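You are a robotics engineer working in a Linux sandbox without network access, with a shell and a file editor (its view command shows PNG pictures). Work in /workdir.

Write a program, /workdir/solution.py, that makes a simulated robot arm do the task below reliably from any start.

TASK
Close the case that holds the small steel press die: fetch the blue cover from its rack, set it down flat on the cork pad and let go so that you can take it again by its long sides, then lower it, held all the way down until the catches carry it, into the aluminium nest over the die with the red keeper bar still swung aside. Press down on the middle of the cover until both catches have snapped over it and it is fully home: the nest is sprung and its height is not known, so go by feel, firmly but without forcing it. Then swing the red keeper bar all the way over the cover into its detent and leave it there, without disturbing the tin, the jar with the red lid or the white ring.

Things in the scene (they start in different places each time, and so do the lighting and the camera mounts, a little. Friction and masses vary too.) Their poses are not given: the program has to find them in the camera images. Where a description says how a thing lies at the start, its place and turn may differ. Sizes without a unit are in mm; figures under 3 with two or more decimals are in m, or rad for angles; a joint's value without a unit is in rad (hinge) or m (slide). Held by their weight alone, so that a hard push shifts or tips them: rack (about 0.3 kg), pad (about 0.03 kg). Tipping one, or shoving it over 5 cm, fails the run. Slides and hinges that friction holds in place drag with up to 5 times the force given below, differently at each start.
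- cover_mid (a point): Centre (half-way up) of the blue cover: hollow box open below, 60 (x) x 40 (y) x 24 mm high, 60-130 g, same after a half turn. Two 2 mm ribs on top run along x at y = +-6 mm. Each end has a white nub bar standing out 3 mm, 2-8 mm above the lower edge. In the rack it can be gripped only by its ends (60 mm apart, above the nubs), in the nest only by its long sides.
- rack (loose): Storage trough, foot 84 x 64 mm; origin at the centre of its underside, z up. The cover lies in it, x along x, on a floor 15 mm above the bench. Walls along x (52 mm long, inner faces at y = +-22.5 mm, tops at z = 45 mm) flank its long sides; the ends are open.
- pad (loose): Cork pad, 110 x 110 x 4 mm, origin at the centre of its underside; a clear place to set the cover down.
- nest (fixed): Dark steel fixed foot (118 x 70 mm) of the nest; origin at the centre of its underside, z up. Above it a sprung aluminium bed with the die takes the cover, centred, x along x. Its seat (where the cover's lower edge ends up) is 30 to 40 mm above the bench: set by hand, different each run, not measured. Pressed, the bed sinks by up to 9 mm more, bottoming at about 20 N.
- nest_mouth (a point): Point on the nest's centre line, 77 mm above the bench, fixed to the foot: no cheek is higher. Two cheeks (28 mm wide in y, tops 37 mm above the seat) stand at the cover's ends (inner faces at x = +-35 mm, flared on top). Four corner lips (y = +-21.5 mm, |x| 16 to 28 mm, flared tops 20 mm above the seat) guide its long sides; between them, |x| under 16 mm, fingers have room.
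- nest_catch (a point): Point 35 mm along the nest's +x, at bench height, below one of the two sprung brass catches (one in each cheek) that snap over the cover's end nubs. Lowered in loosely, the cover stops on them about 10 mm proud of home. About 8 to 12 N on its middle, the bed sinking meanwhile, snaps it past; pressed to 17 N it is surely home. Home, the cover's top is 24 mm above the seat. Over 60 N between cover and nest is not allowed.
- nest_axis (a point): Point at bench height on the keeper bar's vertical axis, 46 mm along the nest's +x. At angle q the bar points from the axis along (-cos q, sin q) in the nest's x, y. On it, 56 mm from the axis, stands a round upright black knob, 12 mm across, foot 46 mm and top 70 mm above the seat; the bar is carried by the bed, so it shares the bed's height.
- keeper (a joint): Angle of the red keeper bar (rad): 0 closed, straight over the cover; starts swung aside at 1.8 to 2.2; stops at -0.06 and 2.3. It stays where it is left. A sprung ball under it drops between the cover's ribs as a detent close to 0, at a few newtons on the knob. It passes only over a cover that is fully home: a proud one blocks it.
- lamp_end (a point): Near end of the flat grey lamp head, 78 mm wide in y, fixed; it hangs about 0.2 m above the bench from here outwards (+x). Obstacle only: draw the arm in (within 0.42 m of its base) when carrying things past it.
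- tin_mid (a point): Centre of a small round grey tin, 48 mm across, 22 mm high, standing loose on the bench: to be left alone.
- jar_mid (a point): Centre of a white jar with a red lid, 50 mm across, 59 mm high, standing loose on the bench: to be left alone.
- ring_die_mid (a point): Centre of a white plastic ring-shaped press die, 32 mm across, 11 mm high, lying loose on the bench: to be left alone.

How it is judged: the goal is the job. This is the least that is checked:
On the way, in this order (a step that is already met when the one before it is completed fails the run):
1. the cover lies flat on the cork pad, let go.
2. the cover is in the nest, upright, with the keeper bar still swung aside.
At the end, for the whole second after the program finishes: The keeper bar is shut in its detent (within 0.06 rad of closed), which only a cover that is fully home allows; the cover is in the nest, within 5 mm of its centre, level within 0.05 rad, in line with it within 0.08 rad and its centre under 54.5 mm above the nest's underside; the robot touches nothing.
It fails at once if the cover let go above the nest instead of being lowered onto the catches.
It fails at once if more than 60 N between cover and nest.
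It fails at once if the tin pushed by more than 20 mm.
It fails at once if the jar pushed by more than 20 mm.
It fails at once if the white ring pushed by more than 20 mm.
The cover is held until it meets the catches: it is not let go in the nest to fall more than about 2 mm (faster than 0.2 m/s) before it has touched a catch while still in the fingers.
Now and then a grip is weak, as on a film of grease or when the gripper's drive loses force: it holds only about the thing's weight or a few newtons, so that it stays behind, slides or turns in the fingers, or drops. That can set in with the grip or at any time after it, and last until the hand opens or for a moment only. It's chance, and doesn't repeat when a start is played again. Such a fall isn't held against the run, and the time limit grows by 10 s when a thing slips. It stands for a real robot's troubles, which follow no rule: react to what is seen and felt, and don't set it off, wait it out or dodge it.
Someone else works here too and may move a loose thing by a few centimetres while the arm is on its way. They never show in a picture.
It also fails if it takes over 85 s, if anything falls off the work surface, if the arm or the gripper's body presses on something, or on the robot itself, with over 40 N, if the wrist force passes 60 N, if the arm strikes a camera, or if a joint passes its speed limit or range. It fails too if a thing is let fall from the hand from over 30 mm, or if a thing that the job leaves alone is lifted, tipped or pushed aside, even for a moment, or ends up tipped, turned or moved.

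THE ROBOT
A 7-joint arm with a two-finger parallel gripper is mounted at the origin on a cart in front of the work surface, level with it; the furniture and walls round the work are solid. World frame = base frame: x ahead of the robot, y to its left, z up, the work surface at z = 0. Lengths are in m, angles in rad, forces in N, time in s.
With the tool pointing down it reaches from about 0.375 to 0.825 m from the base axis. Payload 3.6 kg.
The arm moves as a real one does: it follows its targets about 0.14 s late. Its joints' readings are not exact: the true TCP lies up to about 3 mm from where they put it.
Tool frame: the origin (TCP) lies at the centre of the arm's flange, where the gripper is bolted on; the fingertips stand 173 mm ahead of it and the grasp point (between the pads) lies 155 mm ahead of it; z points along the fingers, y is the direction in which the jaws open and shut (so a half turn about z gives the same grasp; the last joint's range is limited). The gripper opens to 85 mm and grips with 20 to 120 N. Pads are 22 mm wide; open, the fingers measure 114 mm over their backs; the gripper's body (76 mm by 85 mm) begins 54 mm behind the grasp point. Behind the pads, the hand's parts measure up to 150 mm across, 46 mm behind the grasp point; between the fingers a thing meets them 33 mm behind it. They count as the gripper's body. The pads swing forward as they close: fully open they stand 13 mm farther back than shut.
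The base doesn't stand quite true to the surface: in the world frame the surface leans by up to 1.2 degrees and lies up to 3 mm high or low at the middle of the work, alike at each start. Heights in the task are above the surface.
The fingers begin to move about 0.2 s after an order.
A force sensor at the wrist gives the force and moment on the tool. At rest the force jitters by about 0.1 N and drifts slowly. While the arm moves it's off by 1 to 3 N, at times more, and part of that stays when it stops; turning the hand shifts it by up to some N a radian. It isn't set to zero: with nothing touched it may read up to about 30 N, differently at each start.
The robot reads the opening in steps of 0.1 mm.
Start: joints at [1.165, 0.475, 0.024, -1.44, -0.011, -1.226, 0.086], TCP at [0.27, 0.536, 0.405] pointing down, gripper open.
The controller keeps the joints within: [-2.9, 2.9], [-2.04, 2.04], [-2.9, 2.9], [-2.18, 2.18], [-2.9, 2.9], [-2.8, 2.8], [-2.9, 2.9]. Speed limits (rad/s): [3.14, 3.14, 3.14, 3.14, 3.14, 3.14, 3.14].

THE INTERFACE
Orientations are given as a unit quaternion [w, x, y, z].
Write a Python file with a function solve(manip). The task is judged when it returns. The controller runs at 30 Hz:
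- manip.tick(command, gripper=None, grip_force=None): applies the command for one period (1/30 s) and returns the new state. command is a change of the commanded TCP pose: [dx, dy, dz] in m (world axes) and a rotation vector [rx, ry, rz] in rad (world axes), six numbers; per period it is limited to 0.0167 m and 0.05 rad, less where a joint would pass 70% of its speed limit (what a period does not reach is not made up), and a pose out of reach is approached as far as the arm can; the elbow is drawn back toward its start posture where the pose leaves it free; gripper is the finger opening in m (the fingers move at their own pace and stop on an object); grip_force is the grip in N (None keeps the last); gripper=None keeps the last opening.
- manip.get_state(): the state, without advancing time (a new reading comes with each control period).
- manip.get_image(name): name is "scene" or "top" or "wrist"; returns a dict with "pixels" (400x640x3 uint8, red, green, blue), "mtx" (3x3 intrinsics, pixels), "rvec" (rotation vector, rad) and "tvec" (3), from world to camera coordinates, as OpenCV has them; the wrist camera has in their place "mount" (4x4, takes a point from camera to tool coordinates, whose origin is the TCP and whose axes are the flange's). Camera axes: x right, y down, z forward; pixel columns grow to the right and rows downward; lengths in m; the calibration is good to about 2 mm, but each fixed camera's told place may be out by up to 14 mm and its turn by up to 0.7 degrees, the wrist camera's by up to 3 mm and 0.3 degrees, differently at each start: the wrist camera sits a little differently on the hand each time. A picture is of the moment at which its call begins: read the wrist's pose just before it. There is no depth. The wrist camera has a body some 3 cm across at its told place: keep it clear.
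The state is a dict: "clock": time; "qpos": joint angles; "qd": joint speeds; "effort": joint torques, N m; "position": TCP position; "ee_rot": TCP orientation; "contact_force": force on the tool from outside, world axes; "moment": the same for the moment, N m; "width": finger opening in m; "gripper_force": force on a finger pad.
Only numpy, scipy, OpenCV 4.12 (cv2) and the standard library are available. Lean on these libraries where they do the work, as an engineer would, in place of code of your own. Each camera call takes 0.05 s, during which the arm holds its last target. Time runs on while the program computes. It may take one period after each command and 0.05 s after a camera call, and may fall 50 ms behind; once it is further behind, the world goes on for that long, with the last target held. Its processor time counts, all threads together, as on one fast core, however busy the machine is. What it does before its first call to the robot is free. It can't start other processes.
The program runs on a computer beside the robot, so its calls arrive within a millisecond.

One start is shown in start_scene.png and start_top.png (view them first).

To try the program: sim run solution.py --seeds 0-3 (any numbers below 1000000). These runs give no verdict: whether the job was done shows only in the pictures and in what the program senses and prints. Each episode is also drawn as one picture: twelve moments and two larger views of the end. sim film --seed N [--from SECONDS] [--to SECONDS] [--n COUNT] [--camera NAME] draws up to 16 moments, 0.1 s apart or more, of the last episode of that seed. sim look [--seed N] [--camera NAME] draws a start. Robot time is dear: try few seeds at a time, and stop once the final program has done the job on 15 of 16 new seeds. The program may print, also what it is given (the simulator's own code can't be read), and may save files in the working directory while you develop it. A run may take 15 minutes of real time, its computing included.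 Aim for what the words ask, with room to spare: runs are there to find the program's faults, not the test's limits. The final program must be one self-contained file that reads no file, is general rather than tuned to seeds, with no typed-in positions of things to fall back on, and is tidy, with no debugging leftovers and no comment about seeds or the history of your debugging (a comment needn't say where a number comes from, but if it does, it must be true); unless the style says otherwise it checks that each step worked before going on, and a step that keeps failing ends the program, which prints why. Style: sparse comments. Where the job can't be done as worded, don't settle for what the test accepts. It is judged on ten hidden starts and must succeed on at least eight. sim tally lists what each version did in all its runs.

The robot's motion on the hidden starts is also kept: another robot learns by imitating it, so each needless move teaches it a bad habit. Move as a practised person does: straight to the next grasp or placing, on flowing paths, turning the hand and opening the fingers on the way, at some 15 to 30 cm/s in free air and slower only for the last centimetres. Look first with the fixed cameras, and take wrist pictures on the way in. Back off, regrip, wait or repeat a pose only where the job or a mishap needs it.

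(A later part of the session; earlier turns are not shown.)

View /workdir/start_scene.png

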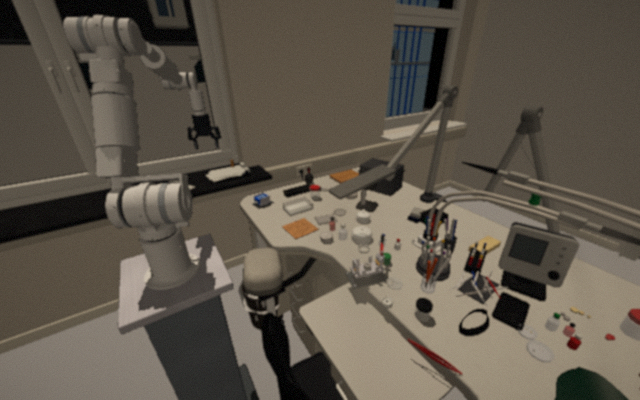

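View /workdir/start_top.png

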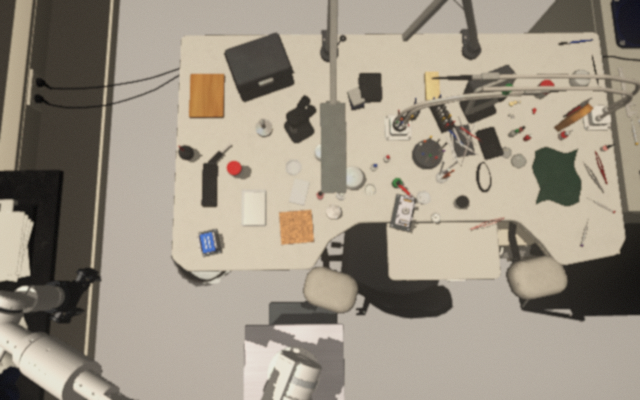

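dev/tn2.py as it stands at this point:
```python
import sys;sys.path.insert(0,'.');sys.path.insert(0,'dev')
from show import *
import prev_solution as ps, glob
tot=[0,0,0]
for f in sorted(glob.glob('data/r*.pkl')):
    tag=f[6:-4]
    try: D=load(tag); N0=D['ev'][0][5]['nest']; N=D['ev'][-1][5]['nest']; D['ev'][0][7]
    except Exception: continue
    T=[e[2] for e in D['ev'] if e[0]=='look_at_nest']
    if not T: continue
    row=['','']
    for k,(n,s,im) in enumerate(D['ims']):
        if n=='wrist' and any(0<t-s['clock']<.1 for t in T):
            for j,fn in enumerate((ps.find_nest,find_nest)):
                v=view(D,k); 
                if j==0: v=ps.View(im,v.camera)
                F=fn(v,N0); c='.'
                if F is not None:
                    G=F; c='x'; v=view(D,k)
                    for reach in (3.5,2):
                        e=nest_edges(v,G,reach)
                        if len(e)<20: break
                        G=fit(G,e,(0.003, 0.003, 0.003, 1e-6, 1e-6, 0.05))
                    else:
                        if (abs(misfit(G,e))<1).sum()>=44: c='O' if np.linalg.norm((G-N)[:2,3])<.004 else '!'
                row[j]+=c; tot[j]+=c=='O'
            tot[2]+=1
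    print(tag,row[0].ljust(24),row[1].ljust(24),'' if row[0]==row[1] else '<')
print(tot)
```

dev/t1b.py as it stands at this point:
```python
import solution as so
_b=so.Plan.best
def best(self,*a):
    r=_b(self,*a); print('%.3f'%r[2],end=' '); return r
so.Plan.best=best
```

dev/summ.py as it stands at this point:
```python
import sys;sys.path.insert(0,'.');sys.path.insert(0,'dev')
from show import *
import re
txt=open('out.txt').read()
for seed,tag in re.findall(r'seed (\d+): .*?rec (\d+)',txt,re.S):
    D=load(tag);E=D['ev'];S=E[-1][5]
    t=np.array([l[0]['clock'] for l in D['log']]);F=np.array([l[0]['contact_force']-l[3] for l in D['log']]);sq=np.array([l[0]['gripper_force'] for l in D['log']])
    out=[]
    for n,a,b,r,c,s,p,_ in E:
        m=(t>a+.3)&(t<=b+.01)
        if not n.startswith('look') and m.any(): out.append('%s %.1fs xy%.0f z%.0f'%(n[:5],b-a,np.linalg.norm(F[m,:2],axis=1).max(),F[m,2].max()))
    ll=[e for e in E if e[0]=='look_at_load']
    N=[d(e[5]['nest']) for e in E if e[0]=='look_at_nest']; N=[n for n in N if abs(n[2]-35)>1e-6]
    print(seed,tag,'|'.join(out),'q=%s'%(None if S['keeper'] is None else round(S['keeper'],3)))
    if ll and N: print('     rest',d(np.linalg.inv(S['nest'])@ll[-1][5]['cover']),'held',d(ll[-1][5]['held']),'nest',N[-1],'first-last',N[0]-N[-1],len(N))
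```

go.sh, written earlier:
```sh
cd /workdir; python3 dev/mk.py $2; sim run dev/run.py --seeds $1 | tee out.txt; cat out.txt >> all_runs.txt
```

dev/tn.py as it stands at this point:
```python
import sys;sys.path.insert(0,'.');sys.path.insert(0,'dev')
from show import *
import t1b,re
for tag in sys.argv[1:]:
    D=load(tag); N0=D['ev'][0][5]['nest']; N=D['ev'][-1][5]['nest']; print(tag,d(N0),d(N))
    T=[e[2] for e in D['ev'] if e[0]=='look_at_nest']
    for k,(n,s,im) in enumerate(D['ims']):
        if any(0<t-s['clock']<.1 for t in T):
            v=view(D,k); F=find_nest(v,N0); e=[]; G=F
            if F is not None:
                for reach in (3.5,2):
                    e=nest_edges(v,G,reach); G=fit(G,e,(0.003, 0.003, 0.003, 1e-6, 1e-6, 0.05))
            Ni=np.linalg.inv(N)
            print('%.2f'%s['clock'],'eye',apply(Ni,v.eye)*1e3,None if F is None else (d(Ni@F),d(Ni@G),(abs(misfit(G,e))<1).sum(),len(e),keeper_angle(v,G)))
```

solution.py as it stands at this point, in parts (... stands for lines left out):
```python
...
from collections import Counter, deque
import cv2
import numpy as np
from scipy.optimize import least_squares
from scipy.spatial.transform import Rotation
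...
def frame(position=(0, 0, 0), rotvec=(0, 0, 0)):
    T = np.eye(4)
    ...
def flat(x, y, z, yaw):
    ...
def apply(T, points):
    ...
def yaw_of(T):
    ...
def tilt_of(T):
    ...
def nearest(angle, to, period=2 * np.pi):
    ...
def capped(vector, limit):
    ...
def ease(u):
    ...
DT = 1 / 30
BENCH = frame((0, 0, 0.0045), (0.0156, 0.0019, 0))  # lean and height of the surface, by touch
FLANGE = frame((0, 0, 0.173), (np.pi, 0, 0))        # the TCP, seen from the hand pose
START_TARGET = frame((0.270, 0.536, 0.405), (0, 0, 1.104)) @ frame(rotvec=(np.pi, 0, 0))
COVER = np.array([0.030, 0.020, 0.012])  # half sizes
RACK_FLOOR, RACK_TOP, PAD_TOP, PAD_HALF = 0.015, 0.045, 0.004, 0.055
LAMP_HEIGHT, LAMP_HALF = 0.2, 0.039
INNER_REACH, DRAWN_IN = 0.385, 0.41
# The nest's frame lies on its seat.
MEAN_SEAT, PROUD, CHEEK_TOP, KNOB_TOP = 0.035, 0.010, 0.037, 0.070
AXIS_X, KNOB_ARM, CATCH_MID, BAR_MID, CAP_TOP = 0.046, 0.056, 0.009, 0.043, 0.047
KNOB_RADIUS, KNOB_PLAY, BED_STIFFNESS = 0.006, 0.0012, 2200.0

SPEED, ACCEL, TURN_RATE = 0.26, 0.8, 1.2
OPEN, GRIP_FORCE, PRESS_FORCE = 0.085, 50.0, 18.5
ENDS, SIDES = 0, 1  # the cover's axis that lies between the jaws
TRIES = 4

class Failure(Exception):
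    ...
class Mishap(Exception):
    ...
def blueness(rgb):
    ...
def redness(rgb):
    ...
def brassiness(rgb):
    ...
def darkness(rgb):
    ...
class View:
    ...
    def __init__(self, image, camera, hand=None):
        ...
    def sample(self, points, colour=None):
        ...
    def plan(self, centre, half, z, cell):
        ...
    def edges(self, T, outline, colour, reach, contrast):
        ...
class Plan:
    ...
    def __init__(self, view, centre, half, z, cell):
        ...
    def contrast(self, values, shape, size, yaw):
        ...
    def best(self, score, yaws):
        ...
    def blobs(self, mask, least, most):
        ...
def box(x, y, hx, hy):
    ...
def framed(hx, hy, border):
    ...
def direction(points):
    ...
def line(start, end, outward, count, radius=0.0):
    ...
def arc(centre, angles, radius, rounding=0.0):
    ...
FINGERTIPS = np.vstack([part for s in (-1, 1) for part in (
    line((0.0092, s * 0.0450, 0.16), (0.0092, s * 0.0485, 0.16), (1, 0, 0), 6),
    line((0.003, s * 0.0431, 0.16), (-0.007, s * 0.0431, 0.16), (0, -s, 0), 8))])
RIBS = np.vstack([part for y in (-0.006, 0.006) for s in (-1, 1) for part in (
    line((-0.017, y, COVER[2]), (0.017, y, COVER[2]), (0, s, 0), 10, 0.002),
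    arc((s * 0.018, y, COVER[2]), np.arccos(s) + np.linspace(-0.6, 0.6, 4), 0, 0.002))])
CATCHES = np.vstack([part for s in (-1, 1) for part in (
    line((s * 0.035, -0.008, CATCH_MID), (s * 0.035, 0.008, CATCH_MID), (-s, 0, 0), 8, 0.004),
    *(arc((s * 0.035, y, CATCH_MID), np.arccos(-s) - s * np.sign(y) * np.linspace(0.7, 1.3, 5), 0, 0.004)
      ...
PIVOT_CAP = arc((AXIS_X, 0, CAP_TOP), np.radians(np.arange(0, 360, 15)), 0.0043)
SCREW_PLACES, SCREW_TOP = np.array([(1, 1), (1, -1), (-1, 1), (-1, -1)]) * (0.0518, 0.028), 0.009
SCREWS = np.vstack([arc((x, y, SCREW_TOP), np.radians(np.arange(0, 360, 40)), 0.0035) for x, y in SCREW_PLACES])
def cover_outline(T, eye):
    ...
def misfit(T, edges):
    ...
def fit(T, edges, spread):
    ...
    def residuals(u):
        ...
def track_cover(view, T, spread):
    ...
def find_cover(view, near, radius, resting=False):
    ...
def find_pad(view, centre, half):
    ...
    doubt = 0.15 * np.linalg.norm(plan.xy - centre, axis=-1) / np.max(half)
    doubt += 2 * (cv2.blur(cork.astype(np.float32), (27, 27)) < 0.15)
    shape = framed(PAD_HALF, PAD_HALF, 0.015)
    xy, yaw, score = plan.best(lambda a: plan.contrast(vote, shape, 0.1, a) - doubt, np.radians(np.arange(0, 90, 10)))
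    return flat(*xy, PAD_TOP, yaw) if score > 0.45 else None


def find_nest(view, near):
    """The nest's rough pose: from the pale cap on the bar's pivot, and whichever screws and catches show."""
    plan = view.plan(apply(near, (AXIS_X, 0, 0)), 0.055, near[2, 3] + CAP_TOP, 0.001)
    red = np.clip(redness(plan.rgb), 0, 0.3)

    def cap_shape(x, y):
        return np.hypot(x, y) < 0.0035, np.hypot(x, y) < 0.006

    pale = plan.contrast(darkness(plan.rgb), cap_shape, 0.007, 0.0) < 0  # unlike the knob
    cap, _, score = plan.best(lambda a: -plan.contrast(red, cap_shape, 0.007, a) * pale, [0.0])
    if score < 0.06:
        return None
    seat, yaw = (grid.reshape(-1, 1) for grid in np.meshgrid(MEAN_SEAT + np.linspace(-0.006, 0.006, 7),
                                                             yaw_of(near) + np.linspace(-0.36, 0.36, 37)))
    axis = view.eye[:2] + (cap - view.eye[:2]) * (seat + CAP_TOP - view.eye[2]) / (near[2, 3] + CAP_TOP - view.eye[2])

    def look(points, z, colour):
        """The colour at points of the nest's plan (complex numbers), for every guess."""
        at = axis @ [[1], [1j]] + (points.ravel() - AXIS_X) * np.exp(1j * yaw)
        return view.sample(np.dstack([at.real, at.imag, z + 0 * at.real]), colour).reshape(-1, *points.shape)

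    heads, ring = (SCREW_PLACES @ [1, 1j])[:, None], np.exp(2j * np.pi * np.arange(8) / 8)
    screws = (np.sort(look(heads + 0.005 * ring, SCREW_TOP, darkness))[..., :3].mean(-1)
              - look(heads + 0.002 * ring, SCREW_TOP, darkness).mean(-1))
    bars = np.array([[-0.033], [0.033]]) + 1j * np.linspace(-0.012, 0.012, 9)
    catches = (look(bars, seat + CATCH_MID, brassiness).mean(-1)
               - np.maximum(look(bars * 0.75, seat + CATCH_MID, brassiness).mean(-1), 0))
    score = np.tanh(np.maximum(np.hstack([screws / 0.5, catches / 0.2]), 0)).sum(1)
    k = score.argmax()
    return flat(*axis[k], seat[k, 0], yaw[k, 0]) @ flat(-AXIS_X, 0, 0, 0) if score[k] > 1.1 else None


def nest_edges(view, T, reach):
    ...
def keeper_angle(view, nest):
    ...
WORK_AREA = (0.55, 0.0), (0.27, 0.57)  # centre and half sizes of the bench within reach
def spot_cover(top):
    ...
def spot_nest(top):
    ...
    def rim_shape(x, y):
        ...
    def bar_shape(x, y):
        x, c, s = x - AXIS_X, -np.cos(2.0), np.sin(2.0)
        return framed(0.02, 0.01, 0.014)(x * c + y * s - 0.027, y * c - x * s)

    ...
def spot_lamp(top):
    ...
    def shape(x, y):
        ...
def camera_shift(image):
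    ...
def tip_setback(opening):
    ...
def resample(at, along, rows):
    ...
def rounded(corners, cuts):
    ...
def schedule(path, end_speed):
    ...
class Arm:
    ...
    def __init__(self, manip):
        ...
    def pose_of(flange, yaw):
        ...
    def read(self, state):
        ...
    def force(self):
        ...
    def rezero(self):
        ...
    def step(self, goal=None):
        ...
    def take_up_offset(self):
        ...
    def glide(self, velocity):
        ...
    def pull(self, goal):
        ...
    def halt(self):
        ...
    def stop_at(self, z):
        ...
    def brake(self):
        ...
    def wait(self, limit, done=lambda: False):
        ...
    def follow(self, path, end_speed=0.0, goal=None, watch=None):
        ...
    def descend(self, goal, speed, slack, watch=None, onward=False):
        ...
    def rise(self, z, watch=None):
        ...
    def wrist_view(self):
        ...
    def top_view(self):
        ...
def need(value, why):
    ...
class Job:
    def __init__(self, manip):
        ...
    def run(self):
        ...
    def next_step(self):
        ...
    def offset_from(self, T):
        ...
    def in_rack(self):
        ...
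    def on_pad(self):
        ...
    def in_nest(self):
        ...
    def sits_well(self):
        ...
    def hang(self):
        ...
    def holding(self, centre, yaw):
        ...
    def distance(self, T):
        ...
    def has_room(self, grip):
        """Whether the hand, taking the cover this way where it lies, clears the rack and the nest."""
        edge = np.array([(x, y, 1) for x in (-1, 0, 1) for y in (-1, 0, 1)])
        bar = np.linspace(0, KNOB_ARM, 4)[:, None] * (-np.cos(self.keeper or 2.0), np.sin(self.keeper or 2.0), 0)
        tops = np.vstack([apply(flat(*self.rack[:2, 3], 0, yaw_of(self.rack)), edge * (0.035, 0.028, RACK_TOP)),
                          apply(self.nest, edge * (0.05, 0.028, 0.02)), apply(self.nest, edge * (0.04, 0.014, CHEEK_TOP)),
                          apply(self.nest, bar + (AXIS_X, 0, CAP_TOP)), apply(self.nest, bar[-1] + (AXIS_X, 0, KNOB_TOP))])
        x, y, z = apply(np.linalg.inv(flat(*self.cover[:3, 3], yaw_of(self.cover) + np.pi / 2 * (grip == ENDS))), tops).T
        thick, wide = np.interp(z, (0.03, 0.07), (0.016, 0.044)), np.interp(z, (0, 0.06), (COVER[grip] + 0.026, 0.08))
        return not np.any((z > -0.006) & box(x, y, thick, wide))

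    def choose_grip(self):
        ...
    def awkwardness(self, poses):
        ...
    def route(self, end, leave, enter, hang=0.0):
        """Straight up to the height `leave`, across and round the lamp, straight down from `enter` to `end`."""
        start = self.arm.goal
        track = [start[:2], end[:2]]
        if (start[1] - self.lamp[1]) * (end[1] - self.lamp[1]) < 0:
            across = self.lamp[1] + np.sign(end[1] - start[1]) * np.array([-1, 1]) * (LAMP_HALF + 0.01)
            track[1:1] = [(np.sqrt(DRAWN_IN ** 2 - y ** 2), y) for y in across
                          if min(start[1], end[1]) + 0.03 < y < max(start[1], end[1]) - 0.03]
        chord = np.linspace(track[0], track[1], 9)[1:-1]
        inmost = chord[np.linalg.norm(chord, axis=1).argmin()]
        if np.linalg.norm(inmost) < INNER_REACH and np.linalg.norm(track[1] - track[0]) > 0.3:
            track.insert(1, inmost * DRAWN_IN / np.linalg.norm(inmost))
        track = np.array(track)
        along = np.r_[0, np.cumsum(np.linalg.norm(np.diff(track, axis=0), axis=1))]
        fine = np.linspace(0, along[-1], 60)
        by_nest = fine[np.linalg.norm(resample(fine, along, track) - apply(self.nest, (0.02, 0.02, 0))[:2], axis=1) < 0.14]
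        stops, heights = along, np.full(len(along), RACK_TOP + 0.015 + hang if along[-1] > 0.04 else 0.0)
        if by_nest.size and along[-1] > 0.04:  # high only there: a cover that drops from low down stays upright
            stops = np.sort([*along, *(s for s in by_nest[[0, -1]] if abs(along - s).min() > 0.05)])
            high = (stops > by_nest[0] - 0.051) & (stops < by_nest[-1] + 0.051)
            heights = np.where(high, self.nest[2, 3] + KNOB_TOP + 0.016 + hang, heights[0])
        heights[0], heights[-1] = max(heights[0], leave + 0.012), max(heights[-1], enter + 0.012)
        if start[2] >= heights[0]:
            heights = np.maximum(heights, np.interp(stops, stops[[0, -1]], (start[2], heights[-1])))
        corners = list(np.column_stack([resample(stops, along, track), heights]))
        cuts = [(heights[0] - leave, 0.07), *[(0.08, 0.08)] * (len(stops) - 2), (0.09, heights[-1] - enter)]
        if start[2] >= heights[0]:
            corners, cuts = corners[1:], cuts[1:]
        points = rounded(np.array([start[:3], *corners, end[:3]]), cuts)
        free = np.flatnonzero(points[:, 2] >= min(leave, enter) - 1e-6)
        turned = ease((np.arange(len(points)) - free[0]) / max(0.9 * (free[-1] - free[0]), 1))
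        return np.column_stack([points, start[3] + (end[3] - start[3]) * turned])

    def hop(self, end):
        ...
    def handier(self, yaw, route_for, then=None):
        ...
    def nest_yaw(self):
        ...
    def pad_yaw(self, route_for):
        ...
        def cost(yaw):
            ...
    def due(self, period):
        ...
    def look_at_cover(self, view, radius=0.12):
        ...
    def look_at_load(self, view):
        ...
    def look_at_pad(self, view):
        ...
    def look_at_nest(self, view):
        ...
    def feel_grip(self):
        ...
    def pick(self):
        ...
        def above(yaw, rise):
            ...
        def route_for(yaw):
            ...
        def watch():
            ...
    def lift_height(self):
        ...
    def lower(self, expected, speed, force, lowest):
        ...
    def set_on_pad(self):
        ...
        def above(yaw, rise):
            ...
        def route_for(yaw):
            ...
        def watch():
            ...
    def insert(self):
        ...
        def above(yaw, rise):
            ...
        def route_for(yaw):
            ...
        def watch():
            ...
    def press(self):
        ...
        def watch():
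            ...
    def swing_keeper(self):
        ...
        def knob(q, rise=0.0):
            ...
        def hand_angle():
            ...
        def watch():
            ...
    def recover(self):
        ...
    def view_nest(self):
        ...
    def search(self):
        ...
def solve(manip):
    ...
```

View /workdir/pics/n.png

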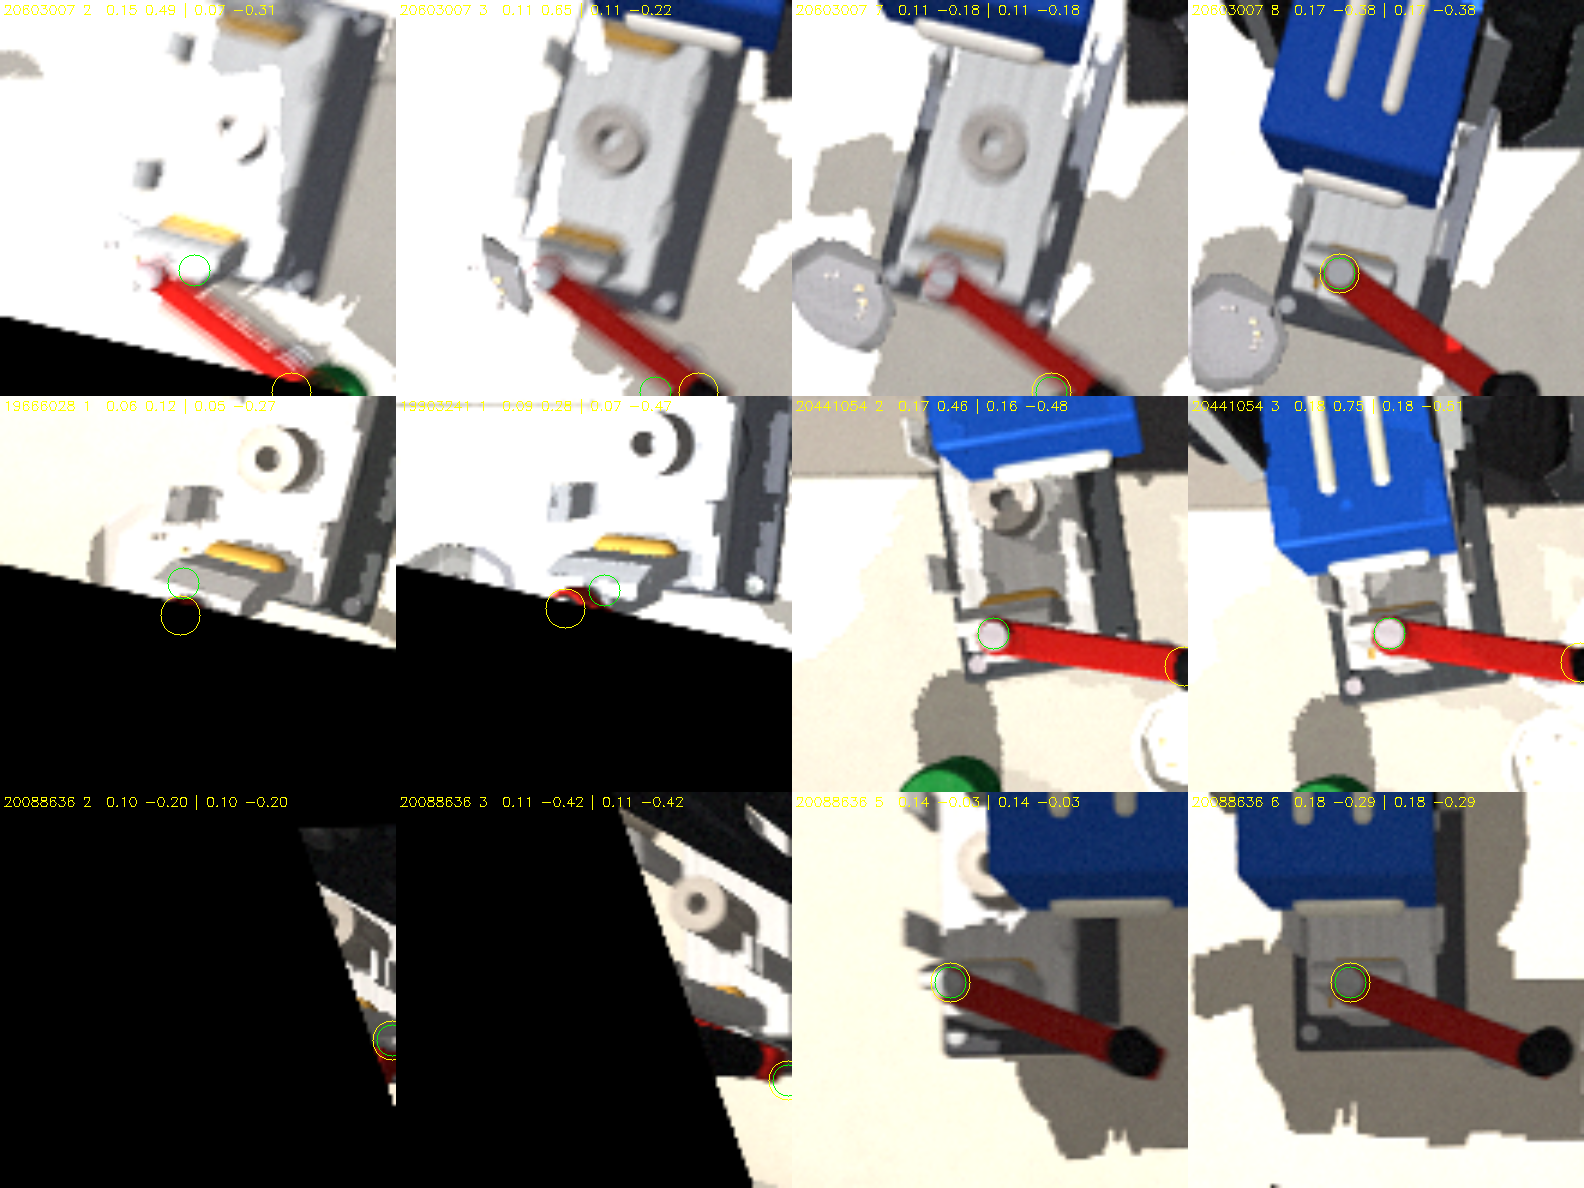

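```bash
cd /workdir && python3 - <<'E'
s=open('solution.py').read()
a=s.index('def find_nest(view, near):'); b=s.index('    def look(points, z, colour):')
new='''def find_nest(view, near):
    """The nest's rough pose: from the pale cap on the bar's pivot, and whichever screws and catches show."""
    plan = view.plan(apply(near, (AXIS_X, 0, 0)), 0.055, near[2, 3] + CAP_TOP, 0.001)

    def cap_shape(x, y):
        return np.hypot(x, y) < 0.0035, np.hypot(x, y) < 0.006

    ringed = -plan.contrast(np.clip(redness(plan.rgb), 0, 0.3), cap_shape, 0.007, 0.0)[6:-6, 6:-6]
    peaks = (ringed == cv2.dilate(ringed, np.ones((7, 7)))) & (ringed > 0.04)
    if not peaks.any():
        return None
    caps = np.column_stack([plan.xy[6:-6, 6:-6][peaks], ringed[peaks]])[np.argsort(-ringed[peaks])[:5]]
    which, seat, yaw = (grid.reshape(-1, 1) for grid in np.meshgrid(
        range(len(caps)), MEAN_SEAT + np.linspace(-0.006, 0.006, 7), yaw_of(near) + np.linspace(-0.36, 0.36, 37)))
    caps, eye = caps[which[:, 0]], view.eye
    axis = eye[:2] + (caps[:, :2] - eye[:2]) * (seat + CAP_TOP - eye[2]) / (near[2, 3] + CAP_TOP - eye[2])

'''
s=s[:a]+new+s[b:]
s=s.replace("    k = score.argmax()\n    return flat(*axis[k]","    k = np.argmax(score + 8 * caps[:, 2])\n    return flat(*axis[k]")
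open('solution.py','w').write(s)
E
python3 dev/tn2.py
```

```text
19234257 .OO                      .OO                      
19447353 ..OO                     ..OO                     
19447484 OOOxOOOO                 OOOxOOOO                 
19447528 OOO                      OOO                      
19447845 .OO                      .OO                      
19618360 OOO                      OOO                      
19618564 OOO                      OOO                      
19618662 .OO                      .OO                      
19618810 OOOOOOO.                 OOOOOOOO                 <
19662720 ..Ox                     ..Ox                     
19666028 .OO                      .OO                      
19838892 OOO                      OOO                      
19839199 OOO                      OOO                      
19839444 OOO                      OOO                      
19839637 ...OO                    ..OOO                    <
19903241 .OO                      .OO                      
19910025 .OO                      .OO                      
19916302 ..OO                     ..OO                     
19945954 OO.                      OO.                      
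20087998 OO                       OO                       
20088636 OO..O...                 OO.xO...                 <
20441054 OO..                     OO!O                     <
20603007 ....OOO..                ..xxOOOO.                <
20674073 OOO.OOOO.                OOO.OOOO.                
[70, 74, 104]
```

```bash
cd /workdir && sed -i 's/^import t1b,re//' dev/tn.py && python3 dev/tn.py 20603007 20441054 20088636 19662720
```

```text
20603007 [ 484. -366.   35.  -12.    0.] [ 504.8 -376.4   36.4  -14.8    0. ]
11.73 eye [-67.1 140.7 210.2] None
11.95 eye [-33.7 112.1 227.3] None
12.17 eye [ -1.4  74.7 233.3] (array([ 1.2, -0.6,  2.6,  0.5,  0. ]), array([ 1. , -0.1,  2. ,  0. ,  0. ]), np.int64(33), 40, np.float64(1.9703461418630823))
12.38 eye [ 26.9  48.2 229.4] (array([ 1.8, -1.7,  0.6,  1.7,  0. ]), array([ 2.4, -0.1,  6.8,  0.5,  0. ]), np.int64(37), 54, np.float64(1.9916447871931187))
13.58 eye [ -3.8  27.8 240.9] (array([-0.4,  0.1, -1.4,  0.5,  0. ]), array([-0.3,  0.1,  0.4,  0.1,  0. ]), np.int64(83), 87, np.float64(1.9459388107804223))
13.67 eye [ -3.9  27.8 240.7] (array([-0.4,  0.1, -1.4,  0.5,  0. ]), array([-0.4,  0.1,  0.6,  0.1,  0. ]), np.int64(83), 85, np.float64(1.9454495973048407))
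13.98 eye [ -2.9  27.1 253.3] (array([ 0.3,  0.6,  0.6, -0.6,  0. ]), array([ 0.4,  0.1,  2.6, -0. ,  0. ]), np.int64(80), 84, np.float64(1.969448498301348))
14.30 eye [ 41.8  23.8 249. ] (array([2.7, 0.1, 0.6, 0.5, 0. ]), array([ 3. , -0.2,  0.1, -0. ,  0. ]), np.int64(45), 48, np.float64(1.9655936761580737))
14.62 eye [ 72.6  21.5 210.8] None
20441054 [ 492. -326.   35.   12.    0.] [ 503.  -321.3   37.8    8.2    0. ]
12.55 eye [-22.5 167.9 228.2] (array([ 0.8,  1.6, -0.8,  0.3,  0. ]), array([ 0.8,  0.6, -0.2,  0.2,  0. ]), np.int64(74), 76, None)
12.87 eye [ 13.1  96.8 237.6] (array([ 0.5, -0.1, -2.8,  0.3,  0. ]), array([ 0.3, -0. , -0.5,  0.3,  0. ]), np.int64(71), 71, np.float64(1.877305913422905))
13.18 eye [ 54.1  48.8 235.2] (array([-0.5, -5.1, -4.8,  4.9,  0. ]), array([-0.5, -5. , -4.6,  4.7,  0. ]), np.int64(48), 59, np.float64(1.9466839864385022))
13.50 eye [ 71.7  21.2 209.8] (array([ 0.1,  0.5,  1.2, -0.8,  0. ]), array([-0. , -0.1,  2.6, -0. ,  0. ]), np.int64(51), 52, np.float64(1.8660129726421633))
20088636 [428.  18.  35.   0.   0.] [426.2   6.9  36.3   1.3   0. ]
16.07 eye [ 84.  194.6 230.9] (array([ 0.8, -0.9, -1.3, -1.3,  0. ]), array([ 0.7, -1.1,  0. , -0.5,  0. ]), np.int64(60), 64, np.float64(1.8370002317457552))
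16.38 eye [ 80.3 116.4 231.8] (array([ 0.1, -0.6,  0.7, -0.1,  0. ]), array([ 0.1, -0.9,  0.2, -0.1,  0. ]), np.int64(60), 68, np.float64(1.9393189997803923))
18.82 eye [ 86.7 136.9 111.2] None
19.13 eye [ 83.9 135.4 127.1] (array([15.5, 66.3,  2.7, -5.8,  0. ]), array([14.9, 65.8,  1.2, -5.7,  0. ]), np.int64(16), 22, None)
19.45 eye [ 84.4 123.2 197.3] (array([ 0.3, -0.2,  0.7, -0.1,  0. ]), array([ 0.2, -0.3,  1.6, -0.3,  0. ]), np.int64(52), 54, np.float64(1.9286283993402713))
19.77 eye [ 81.4  72.7 231.3] None
20.08 eye [ 76.   26.4 216. ] None
20.40 eye [ 74.9  23.9 193.9] None
19662720 [ 528. -370.   35.  -24.    0.] [ 517.8 -375.5   39.9  -25.9    0. ]
9.69 eye [-75.  105.9 232.1] None
9.88 eye [-35.3  87.5 232.1] None
10.06 eye [  9.3  69.2 231.4] (array([-0.1, -0.1, -2.9, -0.4,  0. ]), array([0.1, 0.3, 0.7, 0.2, 0. ]), np.int64(53), 60, np.float64(2.053282676114706))
10.24 eye [ 50.8  45.2 224.1] (array([-1. , -3.6, -6.9,  3. ,  0. ]), array([-0.1, -0.9, -1.1,  0.7,  0. ]), np.int64(43), 45, np.float64(2.0510578265078356))
```

```bash
cd /workdir && awk 'length>120{print FILENAME": "FNR": "length}' solution.py; python3 -m pyflakes solution.py 2>&1 | head; python3 - <<'E'
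import re,collections
s=open('/workdir/solution.py').read()
c=collections.Counter(re.findall(r'[A-Za-z_]\w*',s))
import ast
t=ast.parse(s)
for n in ast.walk(t):
    if isinstance(n,ast.Name) and isinstance(n.ctx,ast.Store) and c[n.id]==1: print('unused',n.id,n.lineno)
    if isinstance(n,ast.FunctionDef) and c[n.name]==1: print('unused fn',n.name)
    if isinstance(n,ast.Attribute) and isinstance(n.ctx,ast.Store) and c[n.attr]==1: print('unused attr',n.attr)
E
bash dev/go.sh 26,100,101,102; python3 dev/summ.py
```

```text
solution.py: 668: 122
solution.py: 669: 123
solution.py: 670: 121
solution.py: 707: 123
unused fn solve
seed 26: ran (23.0 s, 0.13 s of it while the program computed)
  peaks (forces smoothed over 0.04 s; joint_speed as a share of its limit): {'wrist_N': 19.94, 'joint_speed': 0.38}
  printed:
    rec 20894431
    The case is closed.
seed 100: ran (22.13 s, 0.13 s of it while the program computed)
  peaks (forces smoothed over 0.04 s; joint_speed as a share of its limit): {'wrist_N': 20.27, 'joint_speed': 0.4}
  printed:
    rec 20894934
    The case is closed.
seed 101: ran (20.18 s, 0.17 s of it while the program computed)
  peaks (forces smoothed over 0.04 s; joint_speed as a share of its limit): {'wrist_N': 19.57, 'joint_speed': 0.39}
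  printed:
    rec 20894552
    The case is closed.
seed 102: ran (22.7 s, 0.17 s of it while the program computed)
  peaks (forces smoothed over 0.04 s; joint_speed as a share of its limit): {'wrist_N': 19.88, 'joint_speed': 0.38}; upsets: ['pad was moved 26 mm at 1.3 s']
  printed:
    rec 20894576
    The case is closed.
seed 26 drawn, picture: /workdir/pics/film_44_26.png
seed 100 drawn, picture: /workdir/pics/film_44_100.png
seed 101 drawn, picture: /workdir/pics/film_44_101.png
seed 102 drawn, picture: /workdir/pics/film_44_102.png
4 run
26 20894431 pick 3.9s xy4 z14|lower 0.5s xy1 z3|set_o 3.0s xy3 z3|pick 2.2s xy2 z3|lower 1.2s xy3 z4|inser 5.8s xy7 z6|press 1.8s xy5 z19|swing 4.6s xy5 z2 q=0.006
     rest [-1.2  0.2 20.  -0.   0.4] held [0.  0.1 6.8 0.3 0.4] nest [ 505.8 -376.9   39.2  -14.9    0. ] first-last [-0.  -0.1 -0.3  0.   0. ] 3
100 20894934 pick 2.7s xy3 z2|lower 0.5s xy1 z5|set_o 5.0s xy7 z12|pick 2.2s xy1 z2|lower 1.1s xy1 z5|inser 4.2s xy6 z5|press 1.8s xy5 z19|swing 4.7s xy4 z2 q=0.012
     rest [-0.2 -0.2 20.3  0.   0.8] held [0.6 0.1 7.6 0.7 0.8] nest [442.  -18.9  41.6 -16.8   0. ] first-last [-1.   0.1  0.1  0.1 -0. ] 4
101 20894552 pick 2.9s xy3 z10|lower 0.6s xy3 z12|set_o 2.9s xy4 z12|pick 2.3s xy2 z5|lower 1.0s xy4 z3|inser 4.2s xy6 z4|press 1.8s xy4 z19|swing 4.6s xy6 z2 q=-0.017
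     rest [-0.1 -0.7 21.  -0.5  1.3] held [-0.1  0.2 -1.7  0.   1.3] nest [ 513.5 -348.9   33.1   -0.9    0. ] first-last [ 0.6  0.4 -0.2  0.2 -0. ] 3
102 20894576 pick 3.7s xy4 z15|lower 0.5s xy1 z5|set_o 3.1s xy3 z7|pick 2.2s xy3 z1|lower 1.1s xy1 z5|inser 5.4s xy7 z6|press 1.9s xy5 z19|swing 4.8s xy6 z2 q=-0.002
     rest [-0.6  0.3 20.   0.   0.4] held [-0.   0.1  6.9  0.4  0.6] nest [ 495.1 -362.6   37.1  -14.5    0. ] first-last [ 0.6  0.2 -0.7  0.2  0. ] 4
```

```bash
cd /workdir && python3 dev/show.py 20894552 5 16
```

View /workdir/pics/film_44_101.png

View /workdir/pics/p.png

```text
shift [ 1.1 -1.3  0.5] lamp [ 548. -132.]
 5.20  5.77 lower          None 29ms cover [420.2  21.4  15.5   0.3   1. ] hand [420.4  21.8  10.1  89.9] 
 6.05  6.05 look_at_cover  True 12ms cover [420.   20.5  16.    0.    0. ] hand [420.1  20.4  10.1  89.7] 
 6.05  6.05 look_at_pad    True 7ms pad [420.  22.   4.  70.   0.] hand [420.1  20.4  10.1  89.7] 
 3.13  6.05 set_on_pad     None 256ms cover [420.   20.5  16.    0.    0. ] hand [420.1  20.4  10.1  89.7] 
 6.67  6.67 look_at_cover  True 11ms cover [420.3  20.4  16.   -0.1   0. ] hand [419.2  20.8  27.6  66.5] 
 7.28  7.28 look_at_cover  True 26ms cover [420.6  20.3  16.   -0.1   0. ] hand [419.4  20.3  27.8  24. ] 
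 7.63  7.63 look_at_cover  True 21ms cover [420.6  20.2  16.   -0.2   0. ] hand [419.5  19.8  27.7   2.7] 
 6.05  8.30 pick           None 190ms cover [420.6  20.2  16.   -0.2   0. ] hand [421.   19.8  11.   -0.3] 
 8.72  8.72 look_at_load   None 10ms held [-0.3  0.2  4.9  0.3  0.7] hand [416.4  14.8  39.9  -0.3] 
 9.83  9.83 look_at_load   None 4ms held [-0.2  0.   4.8  0.6  0.8] hand [ 407.7 -231.   110.7   -0.6] 
 9.83  9.83 look_at_nest   None 4ms nest [ 512. -350.   35.    0.    0.] hand [ 407.7 -231.   110.7   -0.6] None
10.05 10.05 look_at_load   None 11ms held [-0.4  0.1  4.5  0.6  0.4] hand [ 440.5 -266.8  125.6   -0.4] 
10.05 10.05 look_at_nest   None 31ms nest [ 514.1 -348.5   32.9   -0.7    0. ] hand [ 440.5 -266.8  125.6   -0.4] 1.7568093650641585
10.37 10.37 look_at_load   None 6ms held [-0.3  0.3  4.6  0.3  0.6] hand [ 483.8 -316.   127.1   -0.8] 
10.37 10.37 look_at_nest   None 16ms nest [ 513.7 -348.8   33.    -0.9    0. ] hand [ 483.8 -316.   127.1   -0.8] 1.8991576663474738
10.68 10.68 look_at_load   None 8ms held [-1.2  0.4  0.1  0.5  0.6] hand [ 509.4 -347.1  104.7   -1.2] 
10.68 10.68 look_at_nest   None 15ms nest [ 513.5 -348.9   33.1   -0.9    0. ] hand [ 509.4 -347.1  104.7   -1.2] 1.8941371284554909
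11.22 12.18 lower          None 37ms cover [ 512.5 -349.2   55.8   -1.     0.5] hand [ 513.4 -349.8   55.2   -1.4] 
12.23 12.23 look_at_load   None 7ms held [-0.1  0.2 -1.7  0.   1.3] hand [ 513.  -350.    54.4   -1.5] 
 8.30 12.50 insert         None 340ms cover [ 513.4 -349.5   53.4   -1.4    1.3] hand [ 513.7 -350.5   53.2   -1.5] 
12.50 14.27 press          None 82ms cover [ 513.4 -349.5   53.4   -1.4    1.3] hand [ 513.8 -349.3   48.9   -1. ]
```

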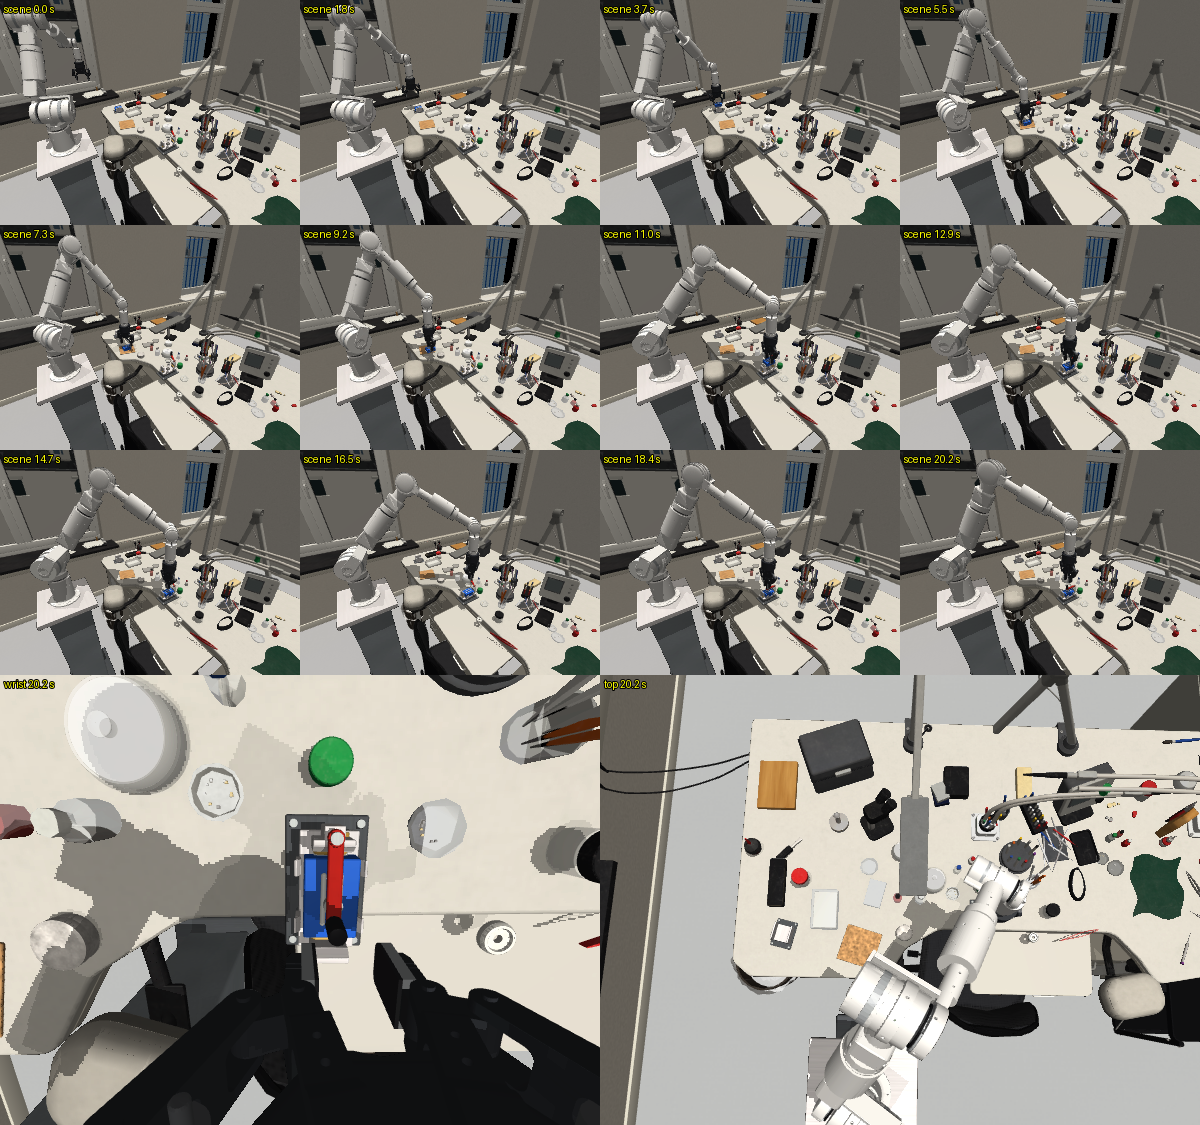

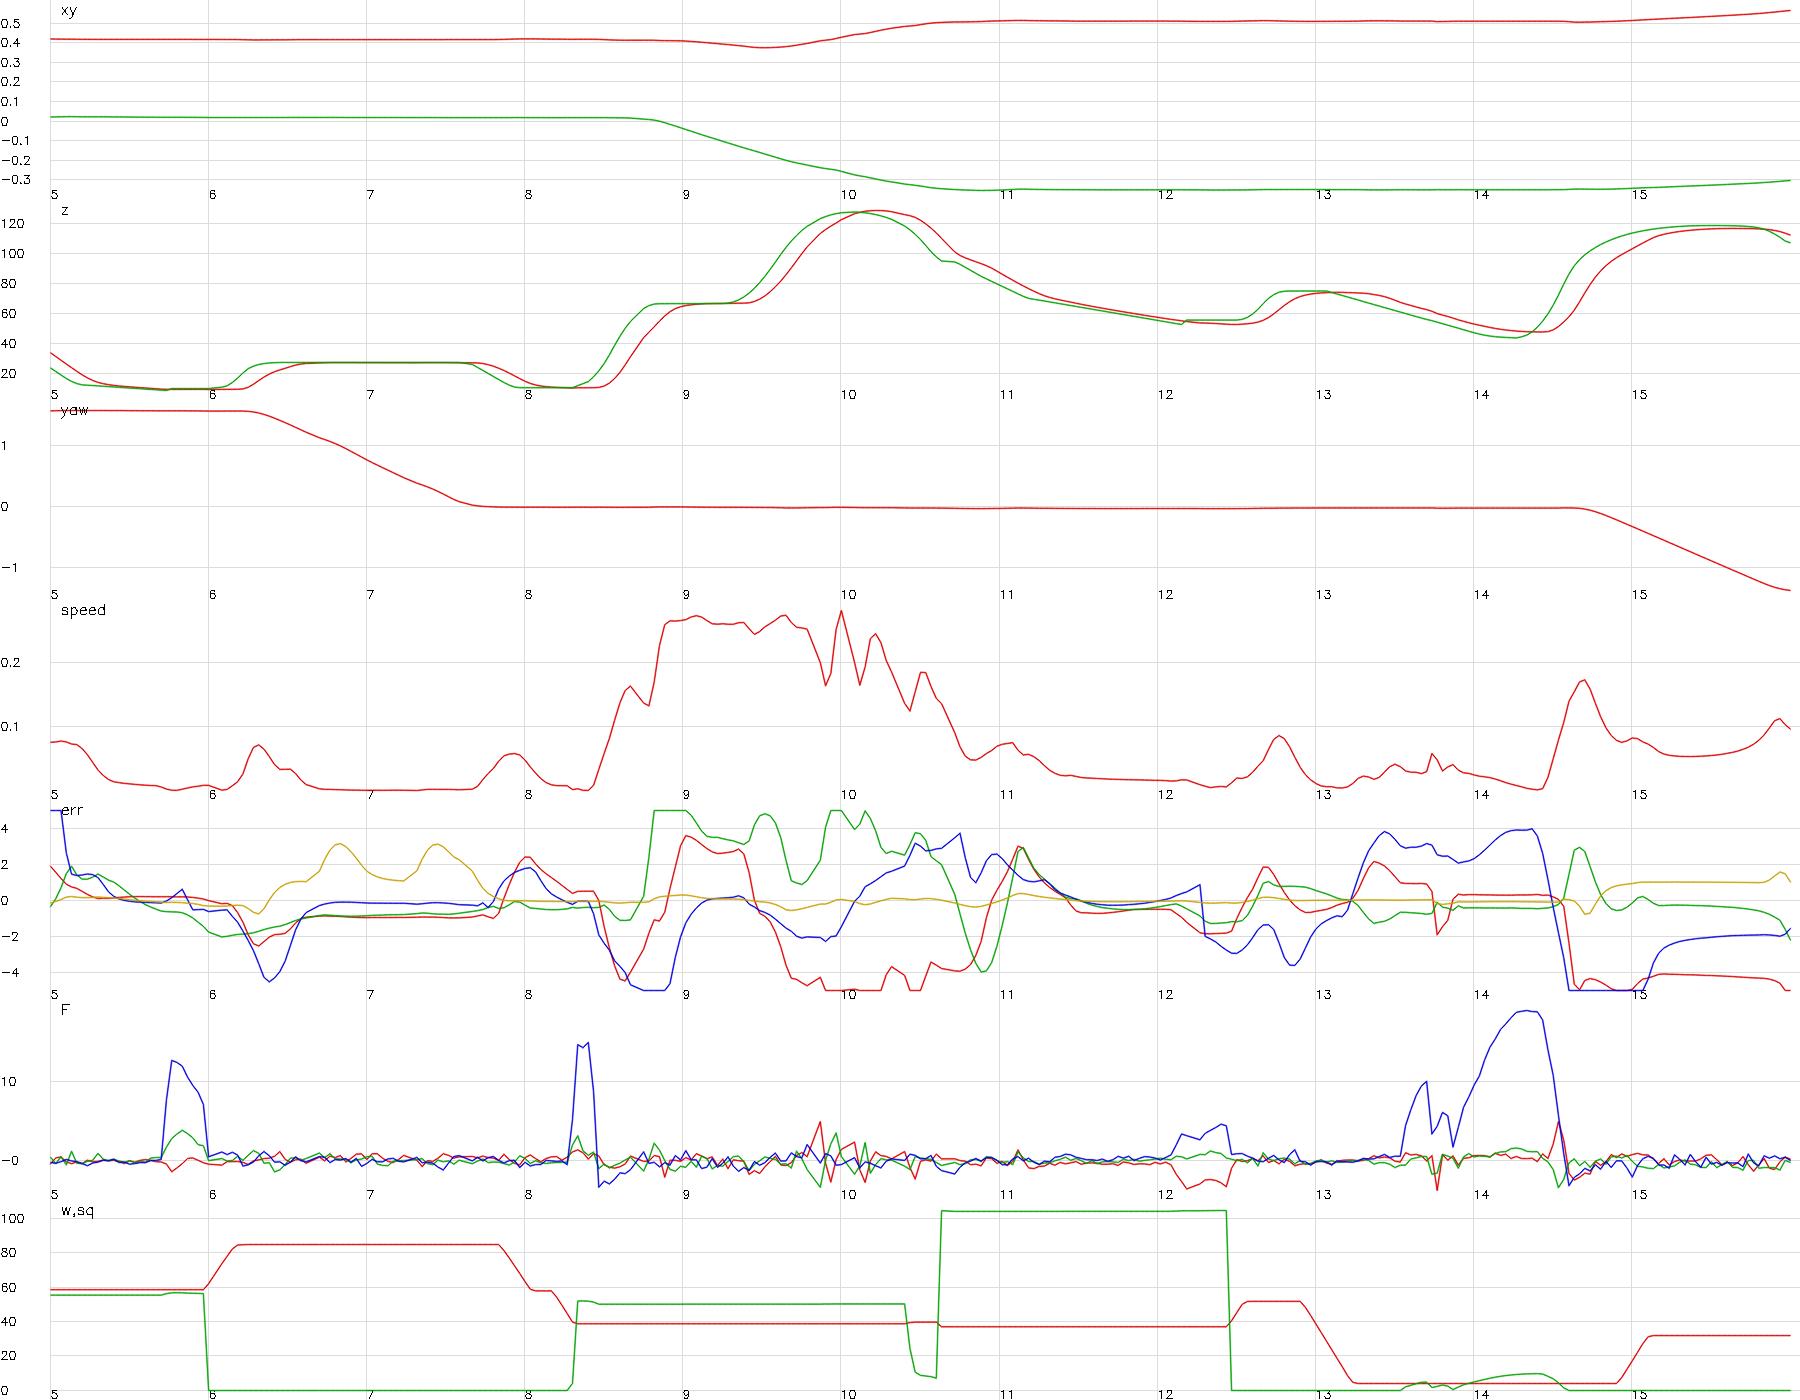

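```bash
cd /workdir && python3 - <<'E'
s=open('solution.py').read()
a=s.index("        bar = np.linspace(0, KNOB_ARM, 4)[:, None] * (-np.cos(self.keeper or 2.0)"); b=s.index("        thick, wide = np.interp(z")
s=s[:a]+'''        q = self.keeper or BAR_ASIDE
        bar = np.linspace(0, KNOB_ARM, 4)[:, None] * (-np.cos(q), np.sin(q), 0)
        nest = np.vstack([edge * (0.05, 0.028, 0.02), edge * (0.04, 0.014, CHEEK_TOP),
                          bar + (AXIS_X, 0, CAP_TOP), bar[-1] + (AXIS_X, 0, KNOB_TOP)])
        tops = np.vstack([apply(flat(*self.rack[:2, 3], 0, yaw_of(self.rack)), edge * (0.035, 0.028, RACK_TOP)),
                          apply(self.nest, nest)])
        hand = flat(*self.cover[:3, 3], yaw_of(self.cover) + np.pi / 2 * (grip == ENDS))
        x, y, z = apply(np.linalg.inv(hand), tops).T
'''+s[b:]
old='''        by_nest = fine[np.linalg.norm(resample(fine, along, track) - apply(self.nest, (0.02, 0.02, 0))[:2], axis=1) < 0.14]
'''
new='''        tall = apply(self.nest, (0.02, 0.02, 0))[:2]
        by_nest = fine[np.linalg.norm(resample(fine, along, track) - tall, axis=1) < 0.14]
'''
assert old in s; s=s.replace(old,new)
s=s.replace("x, c, s = x - AXIS_X, -np.cos(2.0), np.sin(2.0)","x, c, s = x - AXIS_X, -np.cos(BAR_ASIDE), np.sin(BAR_ASIDE)")
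s=s.replace("KNOB_RADIUS, KNOB_PLAY, BED_STIFFNESS = 0.006, 0.0012, 2200.0","KNOB_RADIUS, KNOB_PLAY, BAR_ASIDE, BED_STIFFNESS = 0.006, 0.0012, 2.0, 2200.0")
open('solution.py','w').write(s)
E
awk 'length>120{print FILENAME": "FNR": "length}' solution.py; sed -n 283,322p solution.py; sim run solution.py --seeds 200-203 | tee fin.txt
```

```text


def find_nest(view, near):
    """The nest's rough pose: from the pale cap on the bar's pivot, and whichever screws and catches show."""
    plan = view.plan(apply(near, (AXIS_X, 0, 0)), 0.055, near[2, 3] + CAP_TOP, 0.001)

    def cap_shape(x, y):
        return np.hypot(x, y) < 0.0035, np.hypot(x, y) < 0.006

    ringed = -plan.contrast(np.clip(redness(plan.rgb), 0, 0.3), cap_shape, 0.007, 0.0)[6:-6, 6:-6]
    peaks = (ringed == cv2.dilate(ringed, np.ones((7, 7)))) & (ringed > 0.04)
    if not peaks.any():
        return None
    caps = np.column_stack([plan.xy[6:-6, 6:-6][peaks], ringed[peaks]])[np.argsort(-ringed[peaks])[:5]]
    which, seat, yaw = (grid.reshape(-1, 1) for grid in np.meshgrid(
        range(len(caps)), MEAN_SEAT + np.linspace(-0.006, 0.006, 7), yaw_of(near) + np.linspace(-0.36, 0.36, 37)))
    caps, eye = caps[which[:, 0]], view.eye
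    axis = eye[:2] + (caps[:, :2] - eye[:2]) * (seat + CAP_TOP - eye[2]) / (near[2, 3] + CAP_TOP - eye[2])

    def look(points, z, colour):
        """The colour at points of the nest's plan (complex numbers), for every guess."""
        at = axis @ [[1], [1j]] + (points.ravel() - AXIS_X) * np.exp(1j * yaw)
        return view.sample(np.dstack([at.real, at.imag, z + 0 * at.real]), colour).reshape(-1, *points.shape)

    heads, ring = (SCREW_PLACES @ [1, 1j])[:, None], np.exp(2j * np.pi * np.arange(8) / 8)
    screws = (np.sort(look(heads + 0.005 * ring, SCREW_TOP, darkness))[..., :3].mean(-1)
              - look(heads + 0.002 * ring, SCREW_TOP, darkness).mean(-1))
    bars = np.array([[-0.033], [0.033]]) + 1j * np.linspace(-0.012, 0.012, 9)
    catches = (look(bars, seat + CATCH_MID, brassiness).mean(-1)
               - np.maximum(look(bars * 0.75, seat + CATCH_MID, brassiness).mean(-1), 0))
    score = np.tanh(np.maximum(np.hstack([screws / 0.5, catches / 0.2]), 0)).sum(1)
    k = np.argmax(score + 8 * caps[:, 2])
    return flat(*axis[k], seat[k, 0], yaw[k, 0]) @ flat(-AXIS_X, 0, 0, 0) if score[k] > 1.1 else None


def nest_edges(view, T, reach):
    screws = view.edges(flat(*T[:2, 3], 0, yaw_of(T)), SCREWS, darkness, reach, -0.25)
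    screws[:, 6] -= screws[:, 2] * screws[:, 5]  # they are in the foot, so say nothing of the seat's height
    screws[:, 5] = 0
    return np.vstack([view.edges(T, CATCHES, brassiness, reach, 0.07),
seed 200: ran (23.74 s, 0.14 s of it while the program computed)
  peaks (forces smoothed over 0.04 s; joint_speed as a share of its limit): {'wrist_N': 20.3, 'joint_speed': 0.38}
  printed:
    The case is closed.
seed 201: ran (22.49 s, 0.31 s of it while the program computed)
  peaks (forces smoothed over 0.04 s; joint_speed as a share of its limit): {'wrist_N': 20.57, 'joint_speed': 0.37}
  printed:
    The case is closed.
seed 202: ran (23.12 s, 0.17 s of it while the program computed)
  peaks (forces smoothed over 0.04 s; joint_speed as a share of its limit): {'wrist_N': 19.27, 'joint_speed': 0.38}
  printed:
    The case is closed.
seed 203: ran (23.16 s, 0.24 s of it while the program computed)
  peaks (forces smoothed over 0.04 s; joint_speed as a share of its limit): {'wrist_N': 19.0, 'joint_speed': 0.38}; upsets: ['pad was moved 23 mm at 1.5 s']
  printed:
    The case is closed.
seed 200 drawn, picture: /workdir/pics/film_48_200.png
seed 201 drawn, picture: /workdir/pics/film_48_201.png
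seed 202 drawn, picture: /workdir/pics/film_48_202.png
seed 203 drawn, picture: /workdir/pics/film_48_203.png
4 run
```

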